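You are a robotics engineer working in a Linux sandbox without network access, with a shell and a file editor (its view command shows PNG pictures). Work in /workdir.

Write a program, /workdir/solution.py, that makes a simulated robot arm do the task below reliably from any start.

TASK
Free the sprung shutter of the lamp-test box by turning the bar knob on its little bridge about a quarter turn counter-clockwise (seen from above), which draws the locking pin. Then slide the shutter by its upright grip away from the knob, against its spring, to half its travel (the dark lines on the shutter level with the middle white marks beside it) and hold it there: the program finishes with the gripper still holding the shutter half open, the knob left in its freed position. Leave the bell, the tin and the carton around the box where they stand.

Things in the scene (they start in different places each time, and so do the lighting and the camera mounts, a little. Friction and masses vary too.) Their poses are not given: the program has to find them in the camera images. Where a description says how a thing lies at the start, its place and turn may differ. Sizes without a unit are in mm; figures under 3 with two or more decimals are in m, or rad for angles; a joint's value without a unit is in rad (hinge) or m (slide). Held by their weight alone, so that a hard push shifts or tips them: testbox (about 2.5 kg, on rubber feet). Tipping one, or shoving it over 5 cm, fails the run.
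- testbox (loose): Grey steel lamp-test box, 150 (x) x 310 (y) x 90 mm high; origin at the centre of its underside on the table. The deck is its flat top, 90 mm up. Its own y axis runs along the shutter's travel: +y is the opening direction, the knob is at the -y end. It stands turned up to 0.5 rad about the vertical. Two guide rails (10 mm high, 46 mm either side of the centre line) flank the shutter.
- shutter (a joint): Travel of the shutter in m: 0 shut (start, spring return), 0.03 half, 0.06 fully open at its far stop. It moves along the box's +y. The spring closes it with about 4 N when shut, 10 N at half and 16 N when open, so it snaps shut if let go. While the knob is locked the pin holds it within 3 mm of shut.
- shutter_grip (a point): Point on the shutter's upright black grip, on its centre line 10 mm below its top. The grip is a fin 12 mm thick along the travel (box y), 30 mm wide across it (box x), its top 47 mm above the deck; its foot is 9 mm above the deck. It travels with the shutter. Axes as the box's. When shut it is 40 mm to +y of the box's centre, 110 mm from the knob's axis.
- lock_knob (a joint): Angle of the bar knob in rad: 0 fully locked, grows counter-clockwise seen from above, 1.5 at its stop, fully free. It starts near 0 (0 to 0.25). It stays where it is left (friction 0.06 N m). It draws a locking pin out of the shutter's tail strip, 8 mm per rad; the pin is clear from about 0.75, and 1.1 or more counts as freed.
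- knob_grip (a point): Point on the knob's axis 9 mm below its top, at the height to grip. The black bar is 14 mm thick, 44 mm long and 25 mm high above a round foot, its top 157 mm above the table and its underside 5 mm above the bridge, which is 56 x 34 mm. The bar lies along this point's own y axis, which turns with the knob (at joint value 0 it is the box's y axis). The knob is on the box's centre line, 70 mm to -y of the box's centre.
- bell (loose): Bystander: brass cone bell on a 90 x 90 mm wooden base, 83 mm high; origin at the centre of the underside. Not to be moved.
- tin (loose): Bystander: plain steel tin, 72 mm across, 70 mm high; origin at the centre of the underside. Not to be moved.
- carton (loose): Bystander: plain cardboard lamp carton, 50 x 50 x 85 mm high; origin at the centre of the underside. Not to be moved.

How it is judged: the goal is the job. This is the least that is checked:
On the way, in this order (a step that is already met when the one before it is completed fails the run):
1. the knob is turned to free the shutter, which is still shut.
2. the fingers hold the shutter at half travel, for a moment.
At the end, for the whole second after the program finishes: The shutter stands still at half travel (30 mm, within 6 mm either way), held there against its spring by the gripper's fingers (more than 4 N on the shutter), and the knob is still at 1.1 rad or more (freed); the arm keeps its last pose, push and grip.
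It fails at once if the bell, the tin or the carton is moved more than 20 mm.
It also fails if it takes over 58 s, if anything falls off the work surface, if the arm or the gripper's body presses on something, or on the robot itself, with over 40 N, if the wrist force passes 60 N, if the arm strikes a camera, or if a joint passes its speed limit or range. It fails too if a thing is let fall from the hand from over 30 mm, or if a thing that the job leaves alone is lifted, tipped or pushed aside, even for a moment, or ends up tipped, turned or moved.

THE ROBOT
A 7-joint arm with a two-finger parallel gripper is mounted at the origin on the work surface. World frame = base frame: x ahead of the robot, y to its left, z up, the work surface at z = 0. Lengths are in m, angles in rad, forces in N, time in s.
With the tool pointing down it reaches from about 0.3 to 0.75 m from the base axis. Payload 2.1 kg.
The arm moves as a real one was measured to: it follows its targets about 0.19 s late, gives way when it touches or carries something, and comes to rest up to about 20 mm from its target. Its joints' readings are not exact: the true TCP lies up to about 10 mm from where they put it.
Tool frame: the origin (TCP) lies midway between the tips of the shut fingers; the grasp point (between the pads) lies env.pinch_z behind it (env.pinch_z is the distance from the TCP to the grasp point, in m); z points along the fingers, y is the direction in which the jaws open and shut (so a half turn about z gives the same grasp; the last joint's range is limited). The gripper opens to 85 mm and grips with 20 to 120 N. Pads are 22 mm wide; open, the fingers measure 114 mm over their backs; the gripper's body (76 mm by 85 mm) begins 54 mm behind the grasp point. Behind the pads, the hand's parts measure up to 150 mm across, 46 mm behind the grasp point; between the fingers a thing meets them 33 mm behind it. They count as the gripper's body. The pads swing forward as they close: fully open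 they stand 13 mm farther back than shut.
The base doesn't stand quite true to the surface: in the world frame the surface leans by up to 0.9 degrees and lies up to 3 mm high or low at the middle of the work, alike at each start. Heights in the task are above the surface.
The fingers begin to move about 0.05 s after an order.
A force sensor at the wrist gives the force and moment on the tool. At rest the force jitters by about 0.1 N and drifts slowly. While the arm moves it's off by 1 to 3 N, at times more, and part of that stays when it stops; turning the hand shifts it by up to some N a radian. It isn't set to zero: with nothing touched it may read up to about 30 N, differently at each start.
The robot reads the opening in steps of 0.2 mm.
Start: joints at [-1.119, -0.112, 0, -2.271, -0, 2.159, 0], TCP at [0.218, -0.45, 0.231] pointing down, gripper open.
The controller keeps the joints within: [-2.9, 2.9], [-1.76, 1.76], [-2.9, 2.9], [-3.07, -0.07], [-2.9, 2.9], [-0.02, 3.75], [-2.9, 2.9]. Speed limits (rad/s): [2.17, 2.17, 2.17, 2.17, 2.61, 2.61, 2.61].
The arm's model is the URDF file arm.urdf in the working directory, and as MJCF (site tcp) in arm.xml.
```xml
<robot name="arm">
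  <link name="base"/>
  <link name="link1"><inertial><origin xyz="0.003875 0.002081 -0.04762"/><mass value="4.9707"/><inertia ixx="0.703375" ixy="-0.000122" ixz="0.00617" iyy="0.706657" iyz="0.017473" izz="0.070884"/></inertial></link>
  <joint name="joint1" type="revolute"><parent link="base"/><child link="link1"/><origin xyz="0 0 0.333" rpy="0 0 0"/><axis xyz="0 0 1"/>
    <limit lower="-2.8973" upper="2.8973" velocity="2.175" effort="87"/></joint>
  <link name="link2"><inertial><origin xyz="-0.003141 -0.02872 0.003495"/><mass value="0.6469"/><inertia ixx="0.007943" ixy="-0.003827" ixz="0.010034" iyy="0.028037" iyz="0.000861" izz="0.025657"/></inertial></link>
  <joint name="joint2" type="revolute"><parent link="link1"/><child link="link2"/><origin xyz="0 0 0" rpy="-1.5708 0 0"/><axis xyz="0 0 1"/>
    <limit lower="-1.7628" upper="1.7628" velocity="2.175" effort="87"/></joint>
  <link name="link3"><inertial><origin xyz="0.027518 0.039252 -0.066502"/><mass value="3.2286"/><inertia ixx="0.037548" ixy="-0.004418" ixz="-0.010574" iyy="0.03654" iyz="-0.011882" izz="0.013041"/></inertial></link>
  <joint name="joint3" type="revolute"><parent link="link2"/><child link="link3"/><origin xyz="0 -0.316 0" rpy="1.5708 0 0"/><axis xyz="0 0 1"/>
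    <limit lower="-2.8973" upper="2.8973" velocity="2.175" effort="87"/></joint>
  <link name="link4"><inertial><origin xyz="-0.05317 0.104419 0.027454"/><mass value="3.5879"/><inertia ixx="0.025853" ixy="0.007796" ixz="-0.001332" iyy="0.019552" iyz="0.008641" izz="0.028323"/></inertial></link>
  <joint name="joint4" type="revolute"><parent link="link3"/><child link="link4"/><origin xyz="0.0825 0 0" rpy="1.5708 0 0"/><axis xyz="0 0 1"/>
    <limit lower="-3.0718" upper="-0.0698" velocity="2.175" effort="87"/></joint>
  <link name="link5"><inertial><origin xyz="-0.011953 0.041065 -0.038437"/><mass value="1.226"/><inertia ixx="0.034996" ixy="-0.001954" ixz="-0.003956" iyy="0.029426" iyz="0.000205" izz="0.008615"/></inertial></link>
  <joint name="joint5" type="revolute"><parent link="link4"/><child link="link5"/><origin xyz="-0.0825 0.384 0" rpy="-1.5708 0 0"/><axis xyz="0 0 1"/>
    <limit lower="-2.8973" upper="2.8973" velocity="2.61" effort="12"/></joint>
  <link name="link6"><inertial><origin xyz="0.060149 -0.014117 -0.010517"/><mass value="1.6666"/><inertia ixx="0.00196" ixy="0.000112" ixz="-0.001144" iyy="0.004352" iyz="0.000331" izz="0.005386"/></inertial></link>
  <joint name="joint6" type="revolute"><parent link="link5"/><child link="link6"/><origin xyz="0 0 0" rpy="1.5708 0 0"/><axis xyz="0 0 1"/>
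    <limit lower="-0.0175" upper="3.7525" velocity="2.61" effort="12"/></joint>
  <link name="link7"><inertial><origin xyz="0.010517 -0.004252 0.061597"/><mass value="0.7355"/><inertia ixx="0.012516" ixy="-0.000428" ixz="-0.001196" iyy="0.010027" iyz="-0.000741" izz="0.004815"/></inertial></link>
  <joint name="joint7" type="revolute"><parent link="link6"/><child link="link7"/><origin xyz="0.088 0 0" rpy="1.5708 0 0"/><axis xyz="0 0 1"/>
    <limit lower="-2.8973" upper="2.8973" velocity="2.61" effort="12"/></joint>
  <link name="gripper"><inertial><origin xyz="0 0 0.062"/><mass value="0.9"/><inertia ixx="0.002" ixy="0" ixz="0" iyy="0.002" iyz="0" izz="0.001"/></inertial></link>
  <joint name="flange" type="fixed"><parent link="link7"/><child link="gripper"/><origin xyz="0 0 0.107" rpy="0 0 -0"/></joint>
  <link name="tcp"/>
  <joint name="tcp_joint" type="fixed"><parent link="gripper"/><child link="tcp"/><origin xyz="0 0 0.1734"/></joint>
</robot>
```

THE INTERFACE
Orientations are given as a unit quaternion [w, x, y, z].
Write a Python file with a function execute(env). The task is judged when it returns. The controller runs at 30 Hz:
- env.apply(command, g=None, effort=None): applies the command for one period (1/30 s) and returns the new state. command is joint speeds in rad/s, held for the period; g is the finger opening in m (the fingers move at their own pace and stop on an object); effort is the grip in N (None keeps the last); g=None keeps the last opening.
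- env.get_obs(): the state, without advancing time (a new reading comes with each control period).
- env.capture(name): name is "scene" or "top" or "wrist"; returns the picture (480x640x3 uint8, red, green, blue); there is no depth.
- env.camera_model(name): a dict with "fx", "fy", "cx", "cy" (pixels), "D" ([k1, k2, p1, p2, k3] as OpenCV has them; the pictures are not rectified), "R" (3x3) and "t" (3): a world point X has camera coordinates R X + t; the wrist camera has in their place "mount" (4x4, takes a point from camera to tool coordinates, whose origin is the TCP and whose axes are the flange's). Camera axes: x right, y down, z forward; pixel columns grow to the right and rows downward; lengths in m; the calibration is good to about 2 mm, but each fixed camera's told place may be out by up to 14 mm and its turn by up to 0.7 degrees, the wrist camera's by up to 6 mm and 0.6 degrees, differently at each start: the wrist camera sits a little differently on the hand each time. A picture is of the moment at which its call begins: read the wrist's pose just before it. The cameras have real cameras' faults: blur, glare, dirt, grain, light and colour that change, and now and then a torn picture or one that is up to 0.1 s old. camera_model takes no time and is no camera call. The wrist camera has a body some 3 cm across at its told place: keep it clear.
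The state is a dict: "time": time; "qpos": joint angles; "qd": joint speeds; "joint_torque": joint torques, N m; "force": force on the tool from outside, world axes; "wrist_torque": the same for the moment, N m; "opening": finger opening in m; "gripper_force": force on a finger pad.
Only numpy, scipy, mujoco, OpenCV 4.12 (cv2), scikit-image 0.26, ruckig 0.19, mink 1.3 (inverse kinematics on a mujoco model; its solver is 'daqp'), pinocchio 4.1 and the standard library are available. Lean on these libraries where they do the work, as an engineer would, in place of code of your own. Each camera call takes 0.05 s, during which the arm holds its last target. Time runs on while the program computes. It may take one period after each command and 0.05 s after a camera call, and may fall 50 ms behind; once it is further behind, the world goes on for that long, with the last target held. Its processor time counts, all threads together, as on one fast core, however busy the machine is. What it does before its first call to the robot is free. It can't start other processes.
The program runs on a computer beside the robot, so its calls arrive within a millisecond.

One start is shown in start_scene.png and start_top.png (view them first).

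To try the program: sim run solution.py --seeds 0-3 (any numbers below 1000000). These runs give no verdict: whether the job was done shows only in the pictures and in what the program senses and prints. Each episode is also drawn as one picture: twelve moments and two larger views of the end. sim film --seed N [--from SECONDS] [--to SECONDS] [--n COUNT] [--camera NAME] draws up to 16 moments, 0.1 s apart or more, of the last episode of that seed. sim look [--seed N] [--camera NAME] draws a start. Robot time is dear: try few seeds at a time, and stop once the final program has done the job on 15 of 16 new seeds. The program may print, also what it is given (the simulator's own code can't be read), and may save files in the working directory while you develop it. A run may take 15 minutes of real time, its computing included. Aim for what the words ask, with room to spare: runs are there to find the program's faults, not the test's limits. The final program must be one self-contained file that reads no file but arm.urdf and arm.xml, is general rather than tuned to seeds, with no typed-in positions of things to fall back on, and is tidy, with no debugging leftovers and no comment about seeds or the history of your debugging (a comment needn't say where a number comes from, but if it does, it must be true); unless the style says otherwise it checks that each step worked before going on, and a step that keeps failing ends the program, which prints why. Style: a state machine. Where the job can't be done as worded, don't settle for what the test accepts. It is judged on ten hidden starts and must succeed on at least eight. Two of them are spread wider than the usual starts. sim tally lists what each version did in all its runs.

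```bash
cd /workdir; ls -la; cat arm.xml; sim --help; nproc
```

View /workdir/start_scene.png

View /workdir/start_top.png

```text
total 716
drwxr-xr-x  3 agent agent   4096 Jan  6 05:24 .
drwxr-xr-x 23 root  root    4096 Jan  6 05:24 ..
-rw-r--r--  1 agent agent   3563 Jan  1  1970 arm.urdf
-rw-r--r--  1 agent agent   2533 Jan  1  1970 arm.xml
drwxr-xr-x  2 agent agent   4096 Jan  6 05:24 pics
-rw-r--r--  1 agent agent 371143 Jan  1  1970 start_scene.png
-rw-r--r--  1 agent agent 339572 Jan  1  1970 start_top.png
<mujoco model="arm">
  <compiler angle="radian" eulerseq="XYZ"/>
  <worldbody>
    <body name="link1" pos="0 0 0.333" euler="0 0 0">
      <joint name="joint1" axis="0 0 1" range="-2.8973 2.8973" armature="0.159"/>
      <inertial pos="0.003875 0.002081 -0.04762" mass="4.9707" fullinertia="0.703375 0.706657 0.070884 -0.000122 0.00617 0.017473"/>
      <body name="link2" pos="0 0 0" euler="-1.5708 0 0">
        <joint name="joint2" axis="0 0 1" range="-1.7628 1.7628" armature="0.119"/>
        <inertial pos="-0.003141 -0.02872 0.003495" mass="0.6469" fullinertia="0.007943 0.028037 0.025657 -0.003827 0.010034 0.000861"/>
        <body name="link3" pos="0 -0.316 0" euler="1.5708 0 0">
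          <joint name="joint3" axis="0 0 1" range="-2.8973 2.8973" armature="0.101"/>
          <inertial pos="0.027518 0.039252 -0.066502" mass="3.2286" fullinertia="0.037548 0.03654 0.013041 -0.004418 -0.010574 -0.011882"/>
          <body name="link4" pos="0.0825 0 0" euler="1.5708 0 0">
            <joint name="joint4" axis="0 0 1" range="-3.0718 -0.0698" armature="0.0946"/>
            <inertial pos="-0.05317 0.104419 0.027454" mass="3.5879" fullinertia="0.025853 0.019552 0.028323 0.007796 -0.001332 0.008641"/>
            <body name="link5" pos="-0.0825 0.384 0" euler="-1.5708 0 0">
              <joint name="joint5" axis="0 0 1" range="-2.8973 2.8973" armature="0.0529"/>
              <inertial pos="-0.011953 0.041065 -0.038437" mass="1.226" fullinertia="0.034996 0.029426 0.008615 -0.001954 -0.003956 0.000205"/>
              <body name="link6" pos="0 0 0" euler="1.5708 0 0">
                <joint name="joint6" axis="0 0 1" range="-0.0175 3.7525" armature="0.0323"/>
                <inertial pos="0.060149 -0.014117 -0.010517" mass="1.6666" fullinertia="0.00196 0.004352 0.005386 0.000112 -0.001144 0.000331"/>
                <body name="link7" pos="0.088 0 0" euler="1.5708 0 0">
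                  <joint name="joint7" axis="0 0 1" range="-2.8973 2.8973" armature="0.027"/>
                  <inertial pos="0.010517 -0.004252 0.061597" mass="0.7355" fullinertia="0.012516 0.010027 0.004815 -0.000428 -0.001196 -0.000741"/>
                  <body name="gripper" pos="0 0 0.107" euler="0 0 -0">
                    <inertial pos="0 0 0.062" mass="0.9" diaginertia="0.002 0.002 0.001"/>
                    <site name="tcp" pos="0 0 0.1734"/>
                  </body>
                </body>
              </body>
            </body>
          </body>
        </body>
      </body>
    </body>
  </worldbody>
</mujoco>usage: sim [-h] {run,look,film,tally} ...

positional arguments:
  {run,look,film,tally}

options:
  -h, --help            show this help message and exit
4
```

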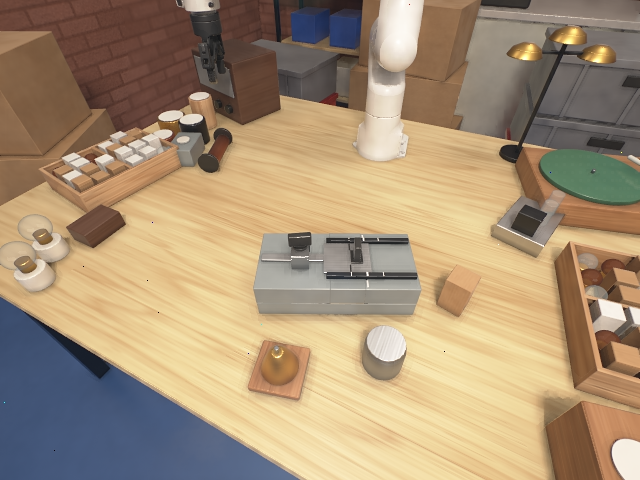

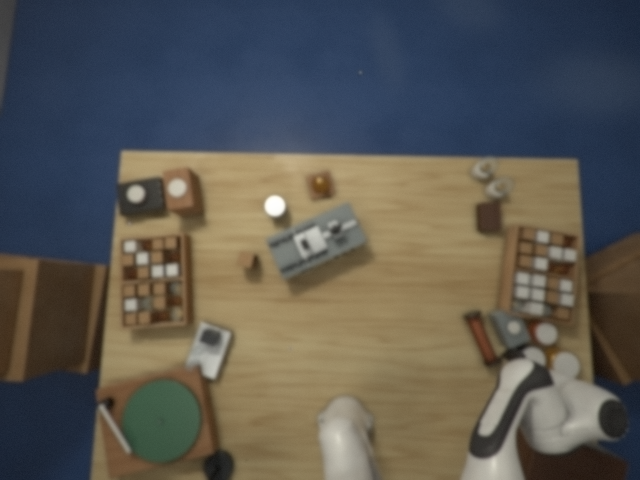

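```bash
cd /workdir; sim run --help; sim look --help; sim film --help; for s in 1 2 3; do sim look --seed $s; done; sim look --seed 1 --camera wrist; ls pics
```

```text
usage: sim run [-h] [--seeds SEEDS] [--film] program

positional arguments:
  program

options:
  -h, --help     show this help message and exit
  --seeds SEEDS
  --film
usage: sim look [-h] [--seed SEED] [--camera CAMERA]

options:
  -h, --help       show this help message and exit
  --seed SEED
  --camera CAMERA
usage: sim film [-h] [--seed SEED] [--from START] [--to STOP] [--n N]
                [--camera CAMERA]

options:
  -h, --help       show this help message and exit
  --seed SEED
  --from START
  --to STOP
  --n N
  --camera CAMERA
picture: /workdir/pics/look_1.png
picture: /workdir/pics/look_2.png
picture: /workdir/pics/look_3.png
picture: /workdir/pics/look_4.png
look_1.png
look_2.png
look_3.png
look_4.png
```

View /workdir/pics/look_1.png

View /workdir/pics/look_2.png

View /workdir/pics/look_3.png

View /workdir/pics/look_4.png

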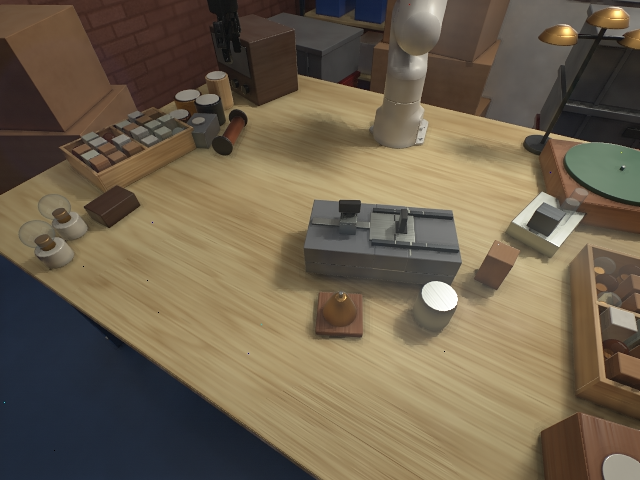

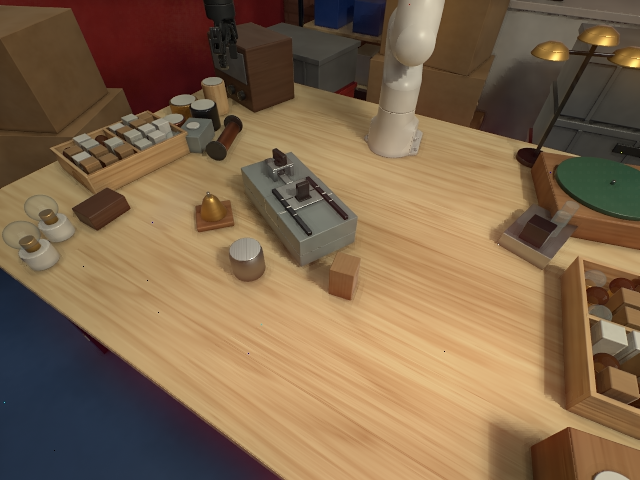

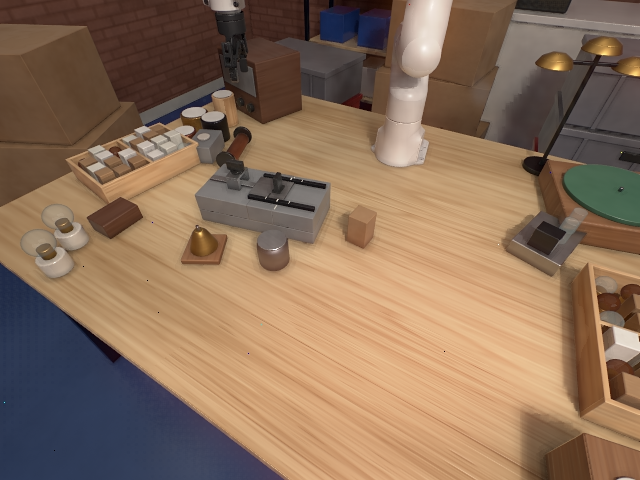

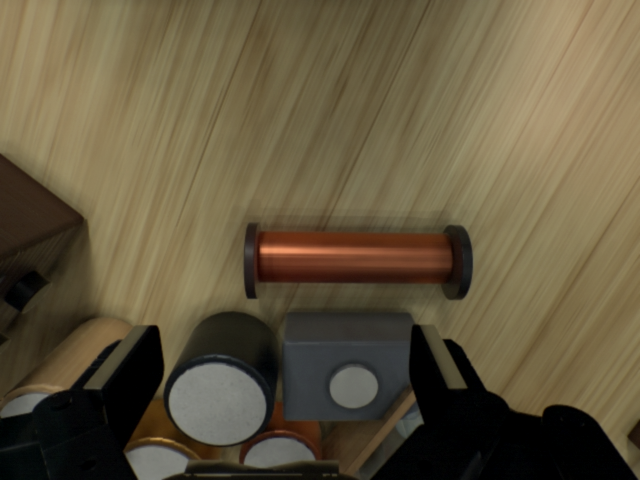

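```bash
cd /workdir; mkdir -p data; cat > probe0.py <<'E'
import numpy as np, pickle, time
def execute(env):
    o=env.get_obs(); print(o, env.pinch_z, [a for a in dir(env) if not a.startswith('_')])
    d={}
    for n in ['scene','top','wrist']:
        d[n]=(env.capture(n),env.camera_model(n)); print(n,d[n][1])
    d['obs']=o
    pickle.dump(d,open('data/p0_%d.pkl'%int(time.time()*1000),'wb'))
E
sim run probe0.py --seeds 1-3; ls data pics
```

```text
seed 1: ran (1.45 s)
  peaks (forces smoothed over 0.04 s; joint_speed as a share of its limit): {'wrist_N': 0.05, 'joint_speed': 0.0}
  printed:
    {'time': 0.0, 'qpos': array([-1.11899871e+00, -1.05627693e-01,  1.62576918e-06, -2.27461214e+00,
            2.28177013e-06,  2.15894697e+00, -3.39241223e-06]), 'qd': array([-0.00235707,  0.00034295,  0.0034639 ,  0.00231921,  0.00156959,
            0.00141362,  0.0015757 ]), 'joint_torque': array([  0.12650959, -27.40993083,   0.04965674,  23.58934624,
             0.59966079,   2.78073139,   0.05323873]), 'force': array([ 0.92685048, -6.31304329, -2.81124703]), 'wrist_torque': array([ 0.01585903, -0.01028628,  0.00449021]), 'gripper_force': 0.0, 'opening': 0.085332} 0.0187 ['IKError', 'apply', 'camera_model', 'capture', 'get_obs', 'pinch_z']
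    scene {'fx': 336.7111111111111, 'fy': 336.7111111111111, 'cx': 319.5, 'cy': 239.5, 'D': array([ 0.003 , -0.0001,  0.    ,  0.    ,  0.    ]), 'R': array([[-0.50652896,  0.86217191, -0.00938189],
           [ 0.64347779,  0.37075813, -0.66968257],
           [-0.57390309, -0.34525065, -0.7425882 ]]), 't': array([ 0.25569   , -0.35245845,  1.11301146])}
    top {'fx': 348.24, 'fy': 348.24, 'cx': 324.1666666666667, 'cy': 243.71333333333334, 'D': array([0., 0., 0., 0., 0.]), 'R': array([[ 0.01470078, -0.99967227,  0.02095816],
           [-0.99372785, -0.01693076, -0.11053651],
           [ 0.11085512, -0.01920173, -0.99365106]]), 't': array([0.05638329, 0.58913799, 1.17863749])}
    wrist {'fx': 430.19999999999993, 'fy': 428.38666666666666, 'cx': 319.5, 'cy': 239.5, 'D': array([-0.08833,  0.055  ,  0.     ,  0.     ,  0.     ]), 'mount': array([[-4.19598751e-04,  9.53585919e-01,  3.01120772e-01,
            -7.66348185e-02],
           [-9.99999716e-01, -2.11370026e-04, -7.24092032e-04,
            -8.38652469e-03],
           [-6.26836060e-04, -3.01120990e-01,  9.53585736e-01,
            -1.43231719e-01],
           [ 0.00000000e+00,  0.00000000e+00,  0.00000000e+00,
             1.00000000e+00]])}
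seed 2: ran (1.45 s)
  peaks (forces smoothed over 0.04 s; joint_speed as a share of its limit): {'wrist_N': 0.05, 'joint_speed': 0.0}
  printed:
    {'time': 0.0, 'qpos': array([-1.11898761e+00, -1.05627410e-01,  6.93316650e-06, -2.27460470e+00,
           -6.69628367e-06,  2.15895359e+00,  2.10709839e-06]), 'qd': array([ 1.80455364e-03,  1.46704033e-03,  2.11041490e-03, -2.17201591e-03,
            1.22180069e-03, -2.39216112e-05,  7.04809113e-04]), 'joint_torque': array([ 1.23378376e-01, -2.74287858e+01,  1.89554756e-02,  2.35646695e+01,
            5.86990092e-01,  2.77423606e+00,  3.13412099e-02]), 'force': array([-0.26047276, -2.31600383, -9.37509382]), 'wrist_torque': array([ 0.06715312, -0.13219475,  0.02888056]), 'gripper_force': 0.0, 'opening': 0.085332} 0.0187 ['IKError', 'apply', 'camera_model', 'capture', 'get_obs', 'pinch_z']
    scene {'fx': 336.7111111111111, 'fy': 336.7111111111111, 'cx': 319.5, 'cy': 239.5, 'D': array([ 0.003 , -0.0001,  0.    ,  0.    ,  0.    ]), 'R': array([[-0.50838649,  0.86084252,  0.02221115],
           [ 0.61566625,  0.38138502, -0.68956547],
           [-0.60207827, -0.33689111, -0.72388268]]), 't': array([ 0.22208082, -0.31308948,  1.11567338])}
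    top {'fx': 348.24, 'fy': 348.24, 'cx': 324.1666666666667, 'cy': 243.71333333333334, 'D': array([0., 0., 0., 0., 0.]), 'R': array([[ 9.53352096e-04, -9.99479610e-01, -3.22428436e-02],
           [-9.94196610e-01,  2.52117172e-03, -1.07548800e-01],
           [ 1.07574123e-01,  3.21582577e-02, -9.93676836e-01]]), 't': array([0.09617683, 0.58996933, 1.18621778])}
    wrist {'fx': 430.19999999999993, 'fy': 428.38666666666666, 'cx': 319.5, 'cy': 239.5, 'D': array([-0.08833,  0.055  ,  0.     ,  0.     ,  0.     ]), 'mount': array([[-4.19598751e-04,  9.53585919e-01,  3.01120772e-01,
            -7.66394969e-02],
           [-9.99999716e-01, -2.11370026e-04, -7.24092032e-04,
            -8.39533433e-03],
           [-6.26836060e-04, -3.01120990e-01,  9.53585736e-01,
            -1.43230336e-01],
           [ 0.00000000e+00,  0.00000000e+00,  0.00000000e+00,
             1.00000000e+00]])}
seed 3: ran (1.45 s)
  peaks (forces smoothed over 0.04 s; joint_speed as a share of its limit): {'wrist_N': 0.05, 'joint_speed': 0.0}
  printed:
    {'time': 0.0, 'qpos': array([-1.11899561e+00, -1.05628895e-01, -1.30895155e-06, -2.27460563e+00,
            1.33881804e-05,  2.15894263e+00,  4.70921075e-06]), 'qd': array([ 0.00033394,  0.00202308, -0.00013396, -0.00151605, -0.00014315,
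           -0.00243913,  0.00033741]), 'joint_torque': array([  0.1442336 , -27.42001379,   0.0296801 ,  23.54590972,
             0.58645604,   2.786159  ,   0.05752588]), 'force': array([3.10483133, 0.06575164, 0.442764  ]), 'wrist_torque': array([-0.00587223, -0.04574848,  0.01702606]), 'gripper_force': 0.0, 'opening': 0.085332} 0.0187 ['IKError', 'apply', 'camera_model', 'capture', 'get_obs', 'pinch_z']
    scene {'fx': 336.7111111111111, 'fy': 336.7111111111111, 'cx': 319.5, 'cy': 239.5, 'D': array([ 0.003 , -0.0001,  0.    ,  0.    ,  0.    ]), 'R': array([[-0.51980317,  0.85427552, -0.004242  ],
           [ 0.599108  ,  0.36099197, -0.71467083],
           [-0.60899447, -0.37402958, -0.69944807]]), 't': array([ 0.25900627, -0.28864348,  1.13236775])}
    top {'fx': 348.24, 'fy': 348.24, 'cx': 324.1666666666667, 'cy': 243.71333333333334, 'D': array([0., 0., 0., 0., 0.]), 'R': array([[ 0.01427856, -0.99989514, -0.00241644],
           [-0.99772712, -0.01408836, -0.06589464],
           [ 0.06585369,  0.00335183, -0.99782366]]), 't': array([0.04831217, 0.57116278, 1.24030421])}
    wrist {'fx': 430.19999999999993, 'fy': 428.38666666666666, 'cx': 319.5, 'cy': 239.5, 'D': array([-0.08833,  0.055  ,  0.     ,  0.     ,  0.     ]), 'mount': array([[-4.19598751e-04,  9.53585919e-01,  3.01120772e-01,
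            -7.66358055e-02],
           [-9.99999716e-01, -2.11370026e-04, -7.24092032e-04,
            -8.38679341e-03],
           [-6.26836060e-04, -3.01120990e-01,  9.53585736e-01,
            -1.43232490e-01],
           [ 0.00000000e+00,  0.00000000e+00,  0.00000000e+00,
             1.00000000e+00]])}
3 run
data:
p0_1799213385754.pkl
p0_1799213385783.pkl
p0_1799213385891.pkl

pics:
look_1.png
look_2.png
look_3.png
look_4.png
```

```bash
cd /workdir; cat > rect.py <<'E'
import numpy as np, pickle, glob, cv2
def rect(img,c,z,xs,ys):
    X,Y=np.meshgrid(xs,ys,indexing='ij'); P=np.stack([X,Y,0*X+z],-1).reshape(-1,3)
    K=np.array([[c['fx'],0,c['cx']],[0,c['fy'],c['cy']],[0,0,1]])
    uv=cv2.projectPoints(P,cv2.Rodrigues(c['R'])[0],c['t'],K,c['D'])[0].reshape(*X.shape,2).astype('f4')
    return cv2.remap(img,uv[...,0],uv[...,1],cv2.INTER_LINEAR)
rows=[]
for f in sorted(glob.glob('data/p0*')):
    d=pickle.load(open(f,'rb'))
    rows.append(np.hstack([rect(*d[n],0.09,np.arange(.2,.85,.002),np.arange(-.55,.55,.002)) for n in['top','scene']]))
cv2.imwrite('o.png',np.vstack(rows)[...,::-1])
E
python3 rect.py
```

View /workdir/o.png

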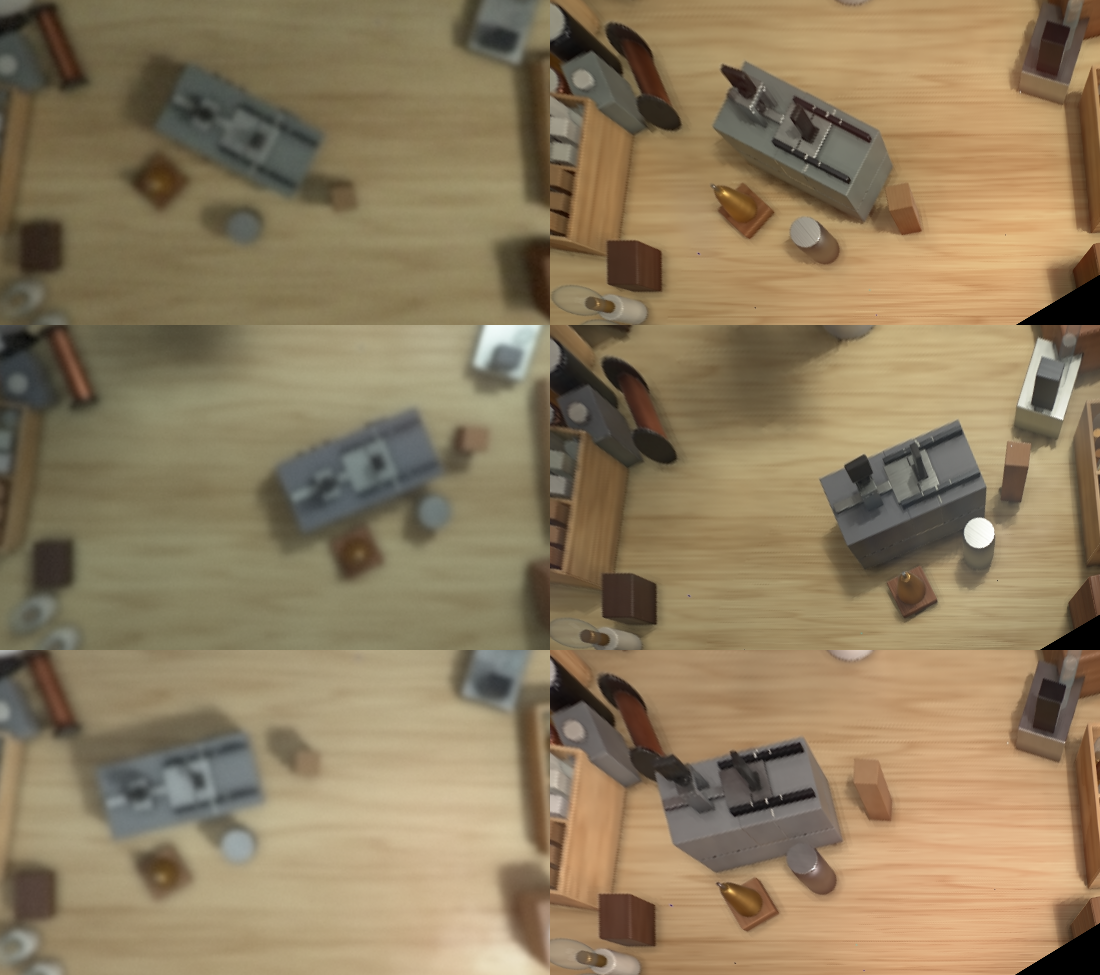

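```bash
cd /workdir; cat > base.py <<'E'
import numpy as np, cv2, mujoco, pickle, time
from scipy.spatial.transform import Rotation
DT=1/30
def Rz(a):
    c,s=np.cos(a),np.sin(a); return np.array([[c,-s,0],[s,c,0],[0,0,1.]])
def down(yaw): return Rz(yaw)@np.diag([1.,-1,-1])
def project(P,c,R,t):
    K=np.array([[c['fx'],0,c['cx']],[0,c['fy'],c['cy']],[0,0,1]])
    X=P@R.T+t; x=X[...,:2]/X[...,2:]; r=(x**2).sum(-1,keepdims=True); D=c['D']
    return x*(1+D[0]*r+D[1]*r*r)*[c['fx'],c['fy']]+[c['cx'],c['cy']]
def coarse(img,c):
    s=.005; xs=np.arange(.1,.95,s); ys=np.arange(-.6,.6,s)
    X,Y=np.meshgrid(xs,ys,indexing='ij'); uv=project(np.stack([X,Y,0*X+.09],-1),c,c['R'],c['t']).astype('f4')
    im=cv2.remap(cv2.GaussianBlur(img,(0,0),1),uv[...,0],uv[...,1],cv2.INTER_LINEAR).astype('f4')+8
    g=np.log(im[...,2]/im[...,0]); g=np.clip((g-np.median(g))/.3,0,1)
    best=(-9,)
    k=np.arange(-40,41)*s; A,B=np.meshgrid(k,k,indexing='ij')
    for th in np.arange(-.9,.91,.05):
        u=A*np.cos(th)+B*np.sin(th); v=-A*np.sin(th)+B*np.cos(th)
        i=(abs(u)<.075)&(abs(v)<.155); o=(abs(u)<.1)&(abs(v)<.18)&~i
        r=cv2.filter2D(g,-1,(i/i.sum()-o/o.sum()).astype('f4')); j=np.unravel_index(r.argmax(),r.shape)
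        if r[j]>best[0]: best=(r[j],xs[j[0]],ys[j[1]],th)
    return best
class Arm:
    def __init__(s,env):
        s.env=env; s.m=mujoco.MjModel.from_xml_path('arm.xml'); s.d=mujoco.MjData(s.m)
        s.o=env.get_obs(); s.qc=s.o['qpos'].copy(); s.log=[]
        s.p,R=s.fk(s.qc); s.yaw=np.arctan2(R[1,0],R[0,0]); s.g=None; s.e=None
    def fk(s,q):
        s.d.qpos[:]=q; mujoco.mj_kinematics(s.m,s.d); return s.d.site_xpos[0].copy(),s.d.site_xmat[0].reshape(3,3).copy()
    def ik(s,p,R,q):
        q=q.copy(); J=np.zeros((6,7))
        for _ in range(3):
            a,B=s.fk(q); mujoco.mj_comPos(s.m,s.d); mujoco.mj_jacSite(s.m,s.d,J[:3],J[3:],0)
            e=np.r_[p-a,Rotation.from_matrix(R@B.T).as_rotvec()]; J2=J.copy(); J2[:,2]=0
            q+=J2.T@np.linalg.solve(J2@J2.T+1e-6*np.eye(6),e)
        return q
    def tick(s):
        q=s.ik(s.p,down(s.yaw),s.qc); v=np.clip((q-s.qc)/DT,-1.8,1.8); s.qc=s.qc+v*DT
        s.o=s.env.apply(v,s.g,s.e); s.log.append((s.qc.copy(),s.o))
    def move(s,p,yaw,T):
        p0,y0=s.p.copy(),s.yaw; n=int(T/DT)
        for i in range(1,n+1):
            u=i/n; u=u**3*(10-15*u+6*u*u); s.p=p0+u*(p-p0); s.yaw=y0+u*(yaw-y0); s.tick()
    def wait(s,T):
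        for _ in range(int(T/DT)): s.tick()
E
cat > p1.py <<'E'
def execute(env):
    a=Arm(env); sc,x,y,th=coarse(env.capture('top'),env.camera_model('top')); print(sc,x,y,th)
    V=[]
    def snap():
        a.wait(.8); o=env.get_obs(); V.append((env.capture('wrist'),o,a.fk(o['qpos'])))
        p,R=a.fk(o['qpos']); print(np.round((p-a.p)*1e3,1),np.round(Rotation.from_matrix(R@down(a.yaw).T).as_rotvec(),4),np.round(o['qpos']-a.qc,4),o['force'].round(1))
    B=lambda u,v,z:np.array([x,y,z])+Rz(th)@[u,v,0]
    a.move(a.p+[0,0,.1],a.yaw,.8)
    a.move(B(.03,0,.30),th,2.5); snap()
    a.move(B(.02,0,.21),th,1); snap()
    a.move(B(0,-.04,.28),th-np.pi/2,2); snap()
    a.move(B(0,-.07,.20),th-np.pi/2,1); snap()
    a.g=.04; snap(); a.g=0.0; snap(); a.g=.04
    a.move(B(0,.04,.18),th,2); snap()
    pickle.dump(dict(V=V,cam=env.camera_model('wrist'),box=(x,y,th),log=a.log),open('data/p1_%.3f.pkl'%y,'wb'))
E
cat base.py p1.py > probe1.py; sim run probe1.py --seeds 1-2
cat > show.py <<'E'
import pickle,sys,cv2,numpy as np
V=[v[0] for v in pickle.load(open(sys.argv[1],'rb'))['V']]
V=[V[i] for i in (0,1,2,3,5,6)]
cv2.imwrite(sys.argv[2],np.vstack([np.hstack(V[i:i+2]) for i in (0,2,4)])[...,::-1])
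E
i=0; for f in data/p1*; do python3 show.py $f o$i.png; i=$((i+1)); done
```

View /workdir/o0.png

View /workdir/o1.png

```text
seed 1: ran (16.67 s, 0.07 s of it while the program computed)
  peaks (forces smoothed over 0.04 s; joint_speed as a share of its limit): {'wrist_N': 1.54, 'joint_speed': 0.61}
  printed:
    0.79529876 0.4900000000000003 0.1700000000000007 0.40000000000000113
    [-2.4 -1.2 -3.6] [ 0.0022 -0.0077 -0.0162] [-0.0158 -0.0124  0.0153 -0.0257  0.      0.0214  0.0157] [ 1.  -4.7 -3.3]
    [-1.1 -0.3 -1.5] [-0.0047  0.0145 -0.0162] [-0.0147  0.0091  0.0147  0.0108  0.     -0.0169  0.0162] [ 1.  -5.2 -2.5]
    [ 2.   1.9 -7.5] [ 0.0015 -0.0055  0.0145] [ 0.0037  0.0086 -0.0012 -0.0112  0.      0.0255 -0.012 ] [ 0.7 -6.1 -2.8]
    [-2.2  1.4 -1.6] [-0.0033  0.0153 -0.0148] [ 0.0046  0.0075 -0.0012  0.0086  0.     -0.0167  0.0182] [ 1.2 -6.2 -2.8]
    [-2.1  1.4 -1.6] [-0.0033  0.0152 -0.0148] [ 0.0046  0.0075 -0.0012  0.0086  0.     -0.0166  0.0182] [ 1.3 -6.3 -2.8]
    [-2.1  1.4 -1.6] [-0.0033  0.0152 -0.0148] [ 0.0046  0.0075 -0.0012  0.0086  0.     -0.0166  0.0182] [ 1.2 -6.3 -2.6]
    [ 0.2 -2.  -0.1] [-0.0059  0.0135 -0.0178] [-0.0053  0.008   0.0015  0.0133  0.     -0.02    0.014 ] [ 1.4 -5.  -2.8]
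seed 2: ran (16.68 s, 0.08 s of it while the program computed)
  peaks (forces smoothed over 0.04 s; joint_speed as a share of its limit): {'wrist_N': 1.55, 'joint_speed': 0.52}
  printed:
    0.8174293 0.4600000000000003 -0.06999999999999951 -0.49999999999999967
    [-7.3 -0.4 -3. ] [-0.0003  0.0093  0.01  ] [-0.0129 -0.0123  0.0099 -0.0186  0.     -0.0028 -0.0132] [-0.5 -2.5 -8.9]
    [-2.  -2.1 -1.4] [0.0016 0.016  0.0112] [-0.0146  0.0084  0.0099  0.0094  0.     -0.0171 -0.016 ] [-0.4 -2.4 -9.2]
    [ 4.1  1.1 -6.4] [-0.0008 -0.0036  0.0153] [ 0.0046  0.0139 -0.0001 -0.0043 -0.      0.0219 -0.0107] [-0.2 -2.7 -9.6]
    [-1.2  3.3 -1. ] [ 0.0046  0.0155 -0.0137] [ 0.0063  0.0066 -0.0001  0.008   0.     -0.0175  0.0199] [-0.4 -2.6 -9.5]
    [-1.2  3.3 -1. ] [ 0.0045  0.0154 -0.0137] [ 0.0063  0.0066 -0.0001  0.008   0.     -0.0174  0.0199] [-0.4 -2.8 -9.6]
    [-1.2  3.3 -1. ] [ 0.0045  0.0154 -0.0137] [ 0.0063  0.0066 -0.0001  0.008   0.     -0.0174  0.0199] [-0.2 -2.9 -9.5]
    [-7.3 -1.2 -1. ] [ 0.0006  0.0104 -0.0177] [-0.005  -0.0119  0.0013 -0.0139  0.     -0.0084  0.014 ] [-0.5 -2.2 -9.4]
seed 1 drawn, picture: /workdir/pics/film_5_1.png
seed 2 drawn, picture: /workdir/pics/film_5_2.png
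2 run
```

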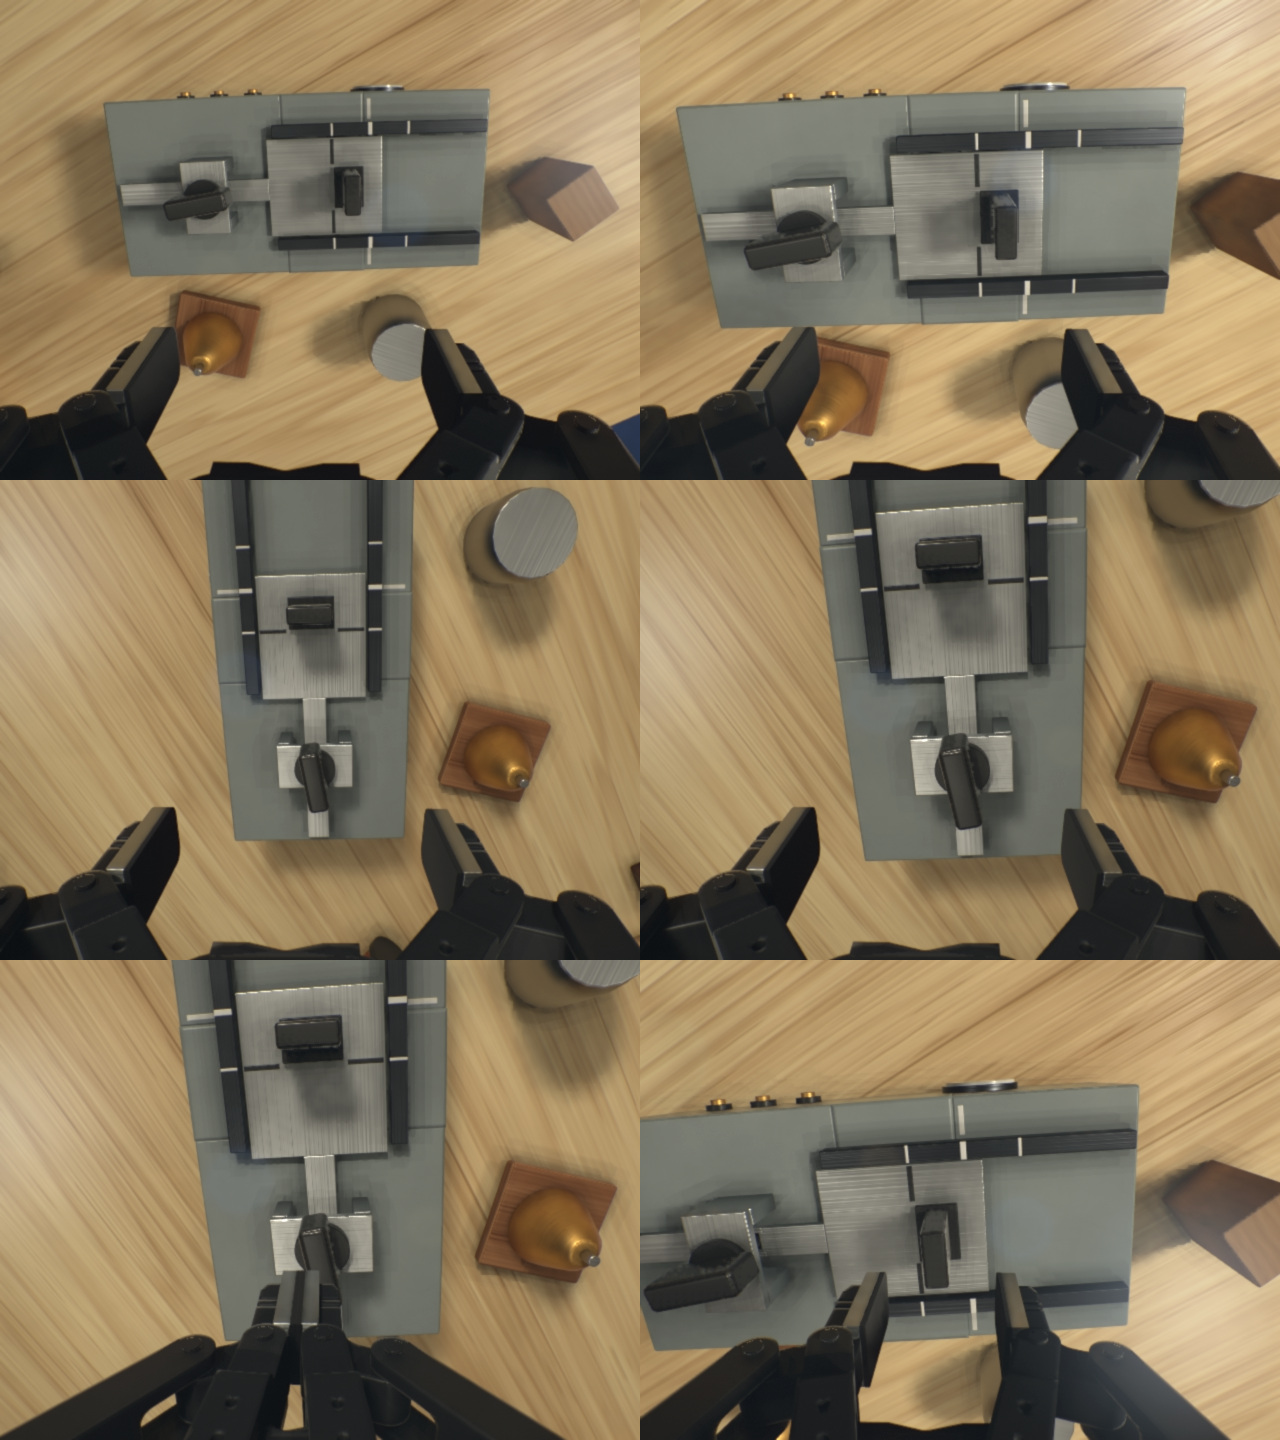

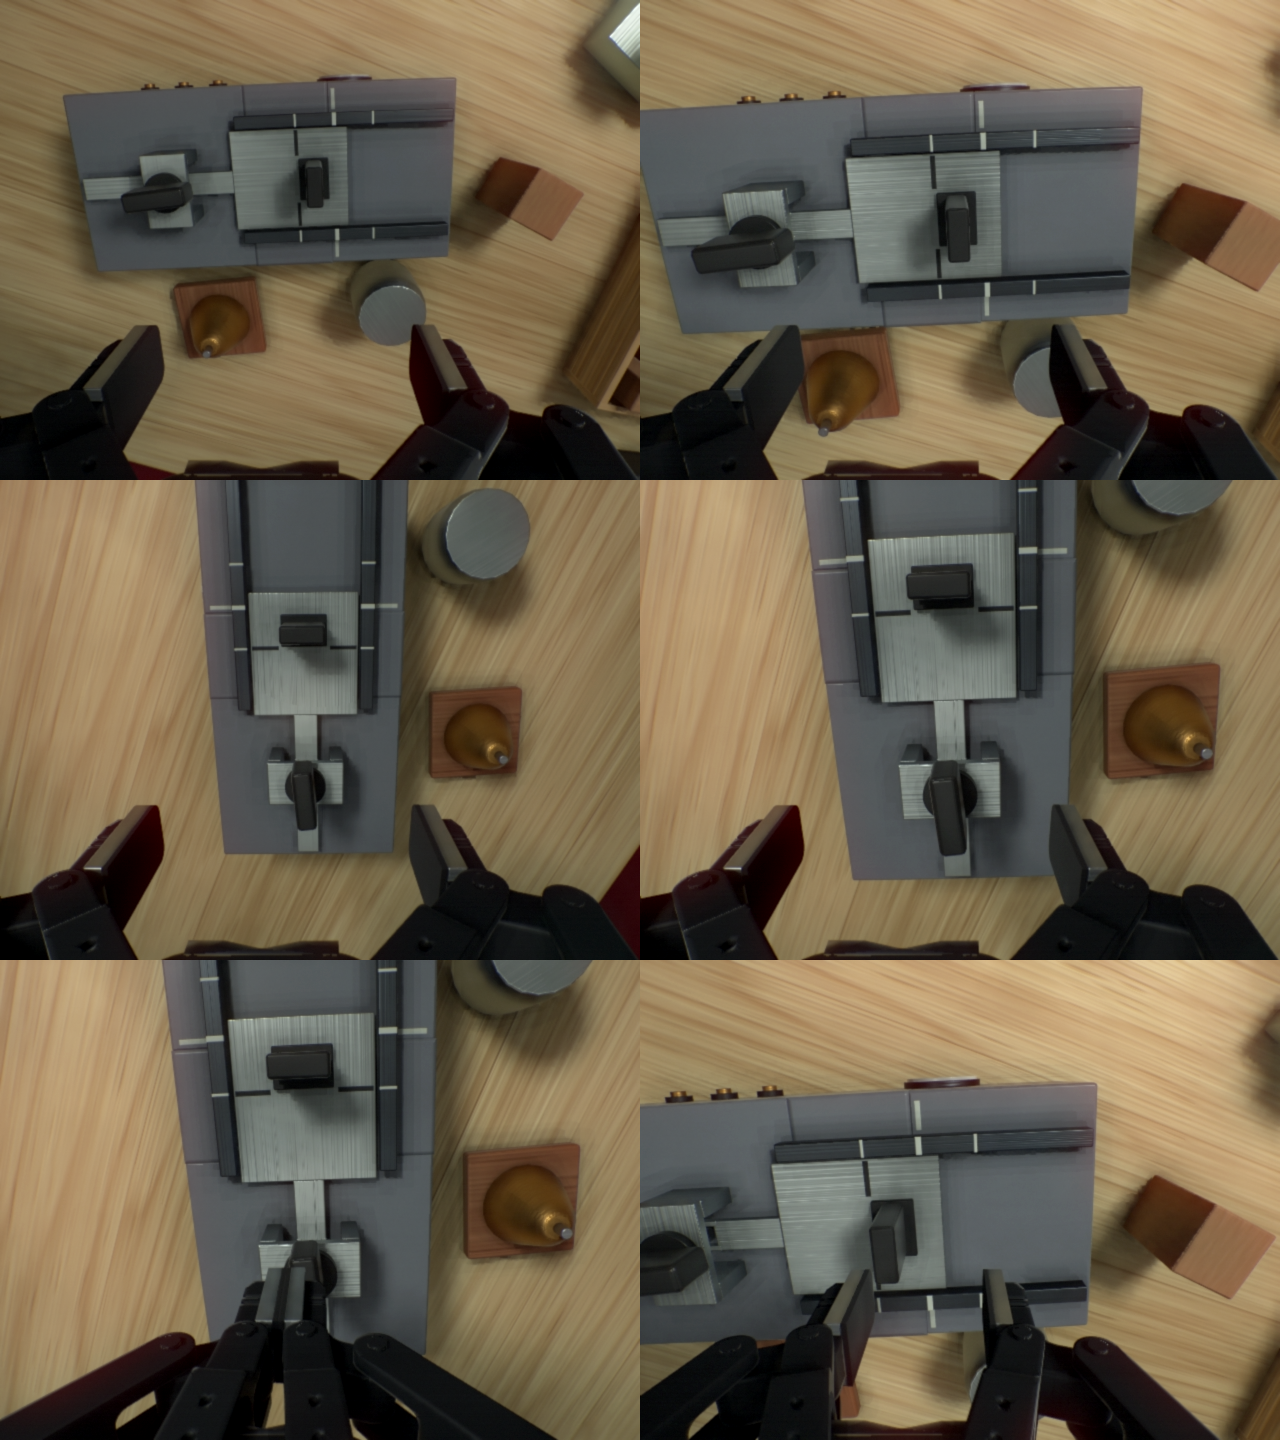

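```bash
cd /workdir; cat > fit0.py <<'E'
from base import *
import glob
from scipy.optimize import least_squares
from scipy.ndimage import map_coordinates, gaussian_filter1d
def T(R,p): M=np.eye(4); M[:3,:3]=R; M[:3,3]=p; return M
def dT(x): return T(Rotation.from_rotvec(x[3:]).as_matrix(),x[:3])
def pr(P,c,M): return project(P,c,M[:3,:3],M[:3,3])
C=np.array([[-.075,-.155,.09],[.075,-.155,.09],[.075,.155,.09],[-.075,.155,.09]])
P=[];Dv=[]
for i in range(4):
    a,b=C[i],C[(i+1)%4]; L=np.linalg.norm(b-a)
    for u in np.arange(.006,L-.005,.005): P.append(a+(b-a)*u/L); Dv.append((b-a)/L)
P=np.array(P);Dv=np.array(Dv); N=np.cross(Dv,[0,0,1])
def fit(img,c,M):
    im=cv2.GaussianBlur(img.astype('f4'),(0,0),.8)+8; g=np.log(im[...,2]/im[...,0])
    for w in (30,10,4,3):
        uv=pr(P,c,M); t=pr(P+Dv*1e-3,c,M)-uv; n=np.c_[-t[:,1],t[:,0]]; n/=np.linalg.norm(n,axis=1)[:,None]
        n*=np.sign(((pr(P+N*1e-3,c,M)-uv)*n).sum(1))[:,None]
        s=np.arange(-w-2,w+2.01,.25); S=uv[:,None]+s[:,None]*n[:,None]
        pf=map_coordinates(g,[S[...,1],S[...,0]],order=1,mode='nearest'); d=-gaussian_filter1d(pf,3,order=1)*4
        k=d.argmax(1); ok=(d.max(1)>.03)&(uv[:,0]>5)&(uv[:,0]<634)&(uv[:,1]>5)&(uv[:,1]<(475))
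        q=uv+s[k][:,None]*n
        f=lambda x:np.r_[((pr(P[ok],c,M@dT(x))-q[ok])*n[ok]).sum(1),x*3]
        r=least_squares(f,np.zeros(6),loss='cauchy',f_scale=w/6); M=M@dT(r.x)
    return M,ok.sum(),np.median(abs(r.fun))
if __name__=='__main__':
  out=[]
  for f in sorted(glob.glob('data/p1*')):
    d=pickle.load(open(f,'rb')); c=d['cam']; x,y,th=d['box']
    Bx=T(Rz(th),[x,y,0])
    for i,(img,o,(p,R)) in enumerate(d['V']):
        W=T(R,p)@c['mount']; M,n,e=fit(img,c,np.linalg.inv(W)@Bx); Bx=W@M
        print(i,n,round(e,2),((Bx@[0,0,.09,1])[:3]*1e3).round(1),Rotation.from_matrix(Bx[:3,:3]).as_euler('xyz').round(4))
        if i in(0,1):
            X,Y=np.meshgrid(np.arange(-.08,.08,.00025),np.arange(-.16,.16,.00025),indexing='ij')
            uv=pr(np.stack([X,Y,0*X+.1],-1),c,M).astype('f4'); r=cv2.remap(img,uv[...,0],uv[...,1],cv2.INTER_CUBIC)
            if i==1: out.append(r)
            g=r.mean(2)
            from scipy.signal import find_peaks
            for xx in (-.046,.046,-.028,.028):
                j=int((xx+.08)/.00025); pf=gaussian_filter1d(g[j-8:j+8].mean(0),2)*(1 if abs(xx)>.04 else -1)
                print('   ',xx,find_peaks(pf,prominence=35)[0]*.25-160)
  cv2.imwrite('o.png',np.vstack(out)[...,::-1])
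E
python3 fit0.py
```

View /workdir/o.png

```text
0 176 0.21 [463.8 -86.5  85.9] [-0.0167 -0.0073 -0.4573]
    -0.046 [27.   57.25 87.5 ]
    0.046 [27.   57.25 87.5 ]
    -0.028 [-75.25 -26.75  26.5   68.5 ]
    0.028 [-97.75 -27.    26.5 ]
1 173 0.23 [462.7 -83.8  86.6] [-0.0111 -0.0072 -0.4528]
    -0.046 [27.25 57.5  87.75]
    0.046 [27.25 57.5  87.75]
    -0.028 [-69.25 -26.    26.75  68.25]
    0.028 [-116.75  -54.75  -26.     26.75   45.5 ]
2 140 0.22 [456.4 -90.9  85.9] [-0.0178 -0.0228 -0.4547]
3 117 0.22 [453.7 -88.2  86.7] [-0.0043 -0.0168 -0.4532]
4 107 0.24 [453.8 -88.2  86.7] [-0.0036 -0.0146 -0.452 ]
5 103 0.29 [455.9 -74.   94.3] [-0.0058 -0.2224 -0.4513]
6 123 0.18 [464.3 -82.7  87.4] [-0.0084 -0.0095 -0.4512]
0 111 0.25 [494.5 170.3  88.6] [-0.0315 -0.343   0.4311]
    -0.046 []
    0.046 [-70.75]
    -0.028 [-62.25  -8.25  35.  ]
    0.028 [-111.25  -85.    -58.75   -7.5 ]
1 119 0.27 [494.7 155.5  89.3] [-0.0258 -0.4789  0.4372]
    -0.046 [40.25]
    0.046 [-77.   -33.5   13.75]
    -0.028 [51.75]
    0.028 [-137.    -40.25   13.5 ]
2 144 0.19 [504.2 138.2  88. ] [-0.0203 -0.0101  0.4241]
3 116 0.2 [501.2 139.6  87.8] [-0.0154 -0.003   0.4269]
4 109 0.19 [501.2 139.9  87.7] [-0.0174  0.0021  0.4263]
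5 109 0.24 [510.1 122.2  87.7] [-0.0149  0.038   0.4257]
6 83 0.32 [521.2 123.7  91.8] [-0.0176  0.001   0.4254]
```

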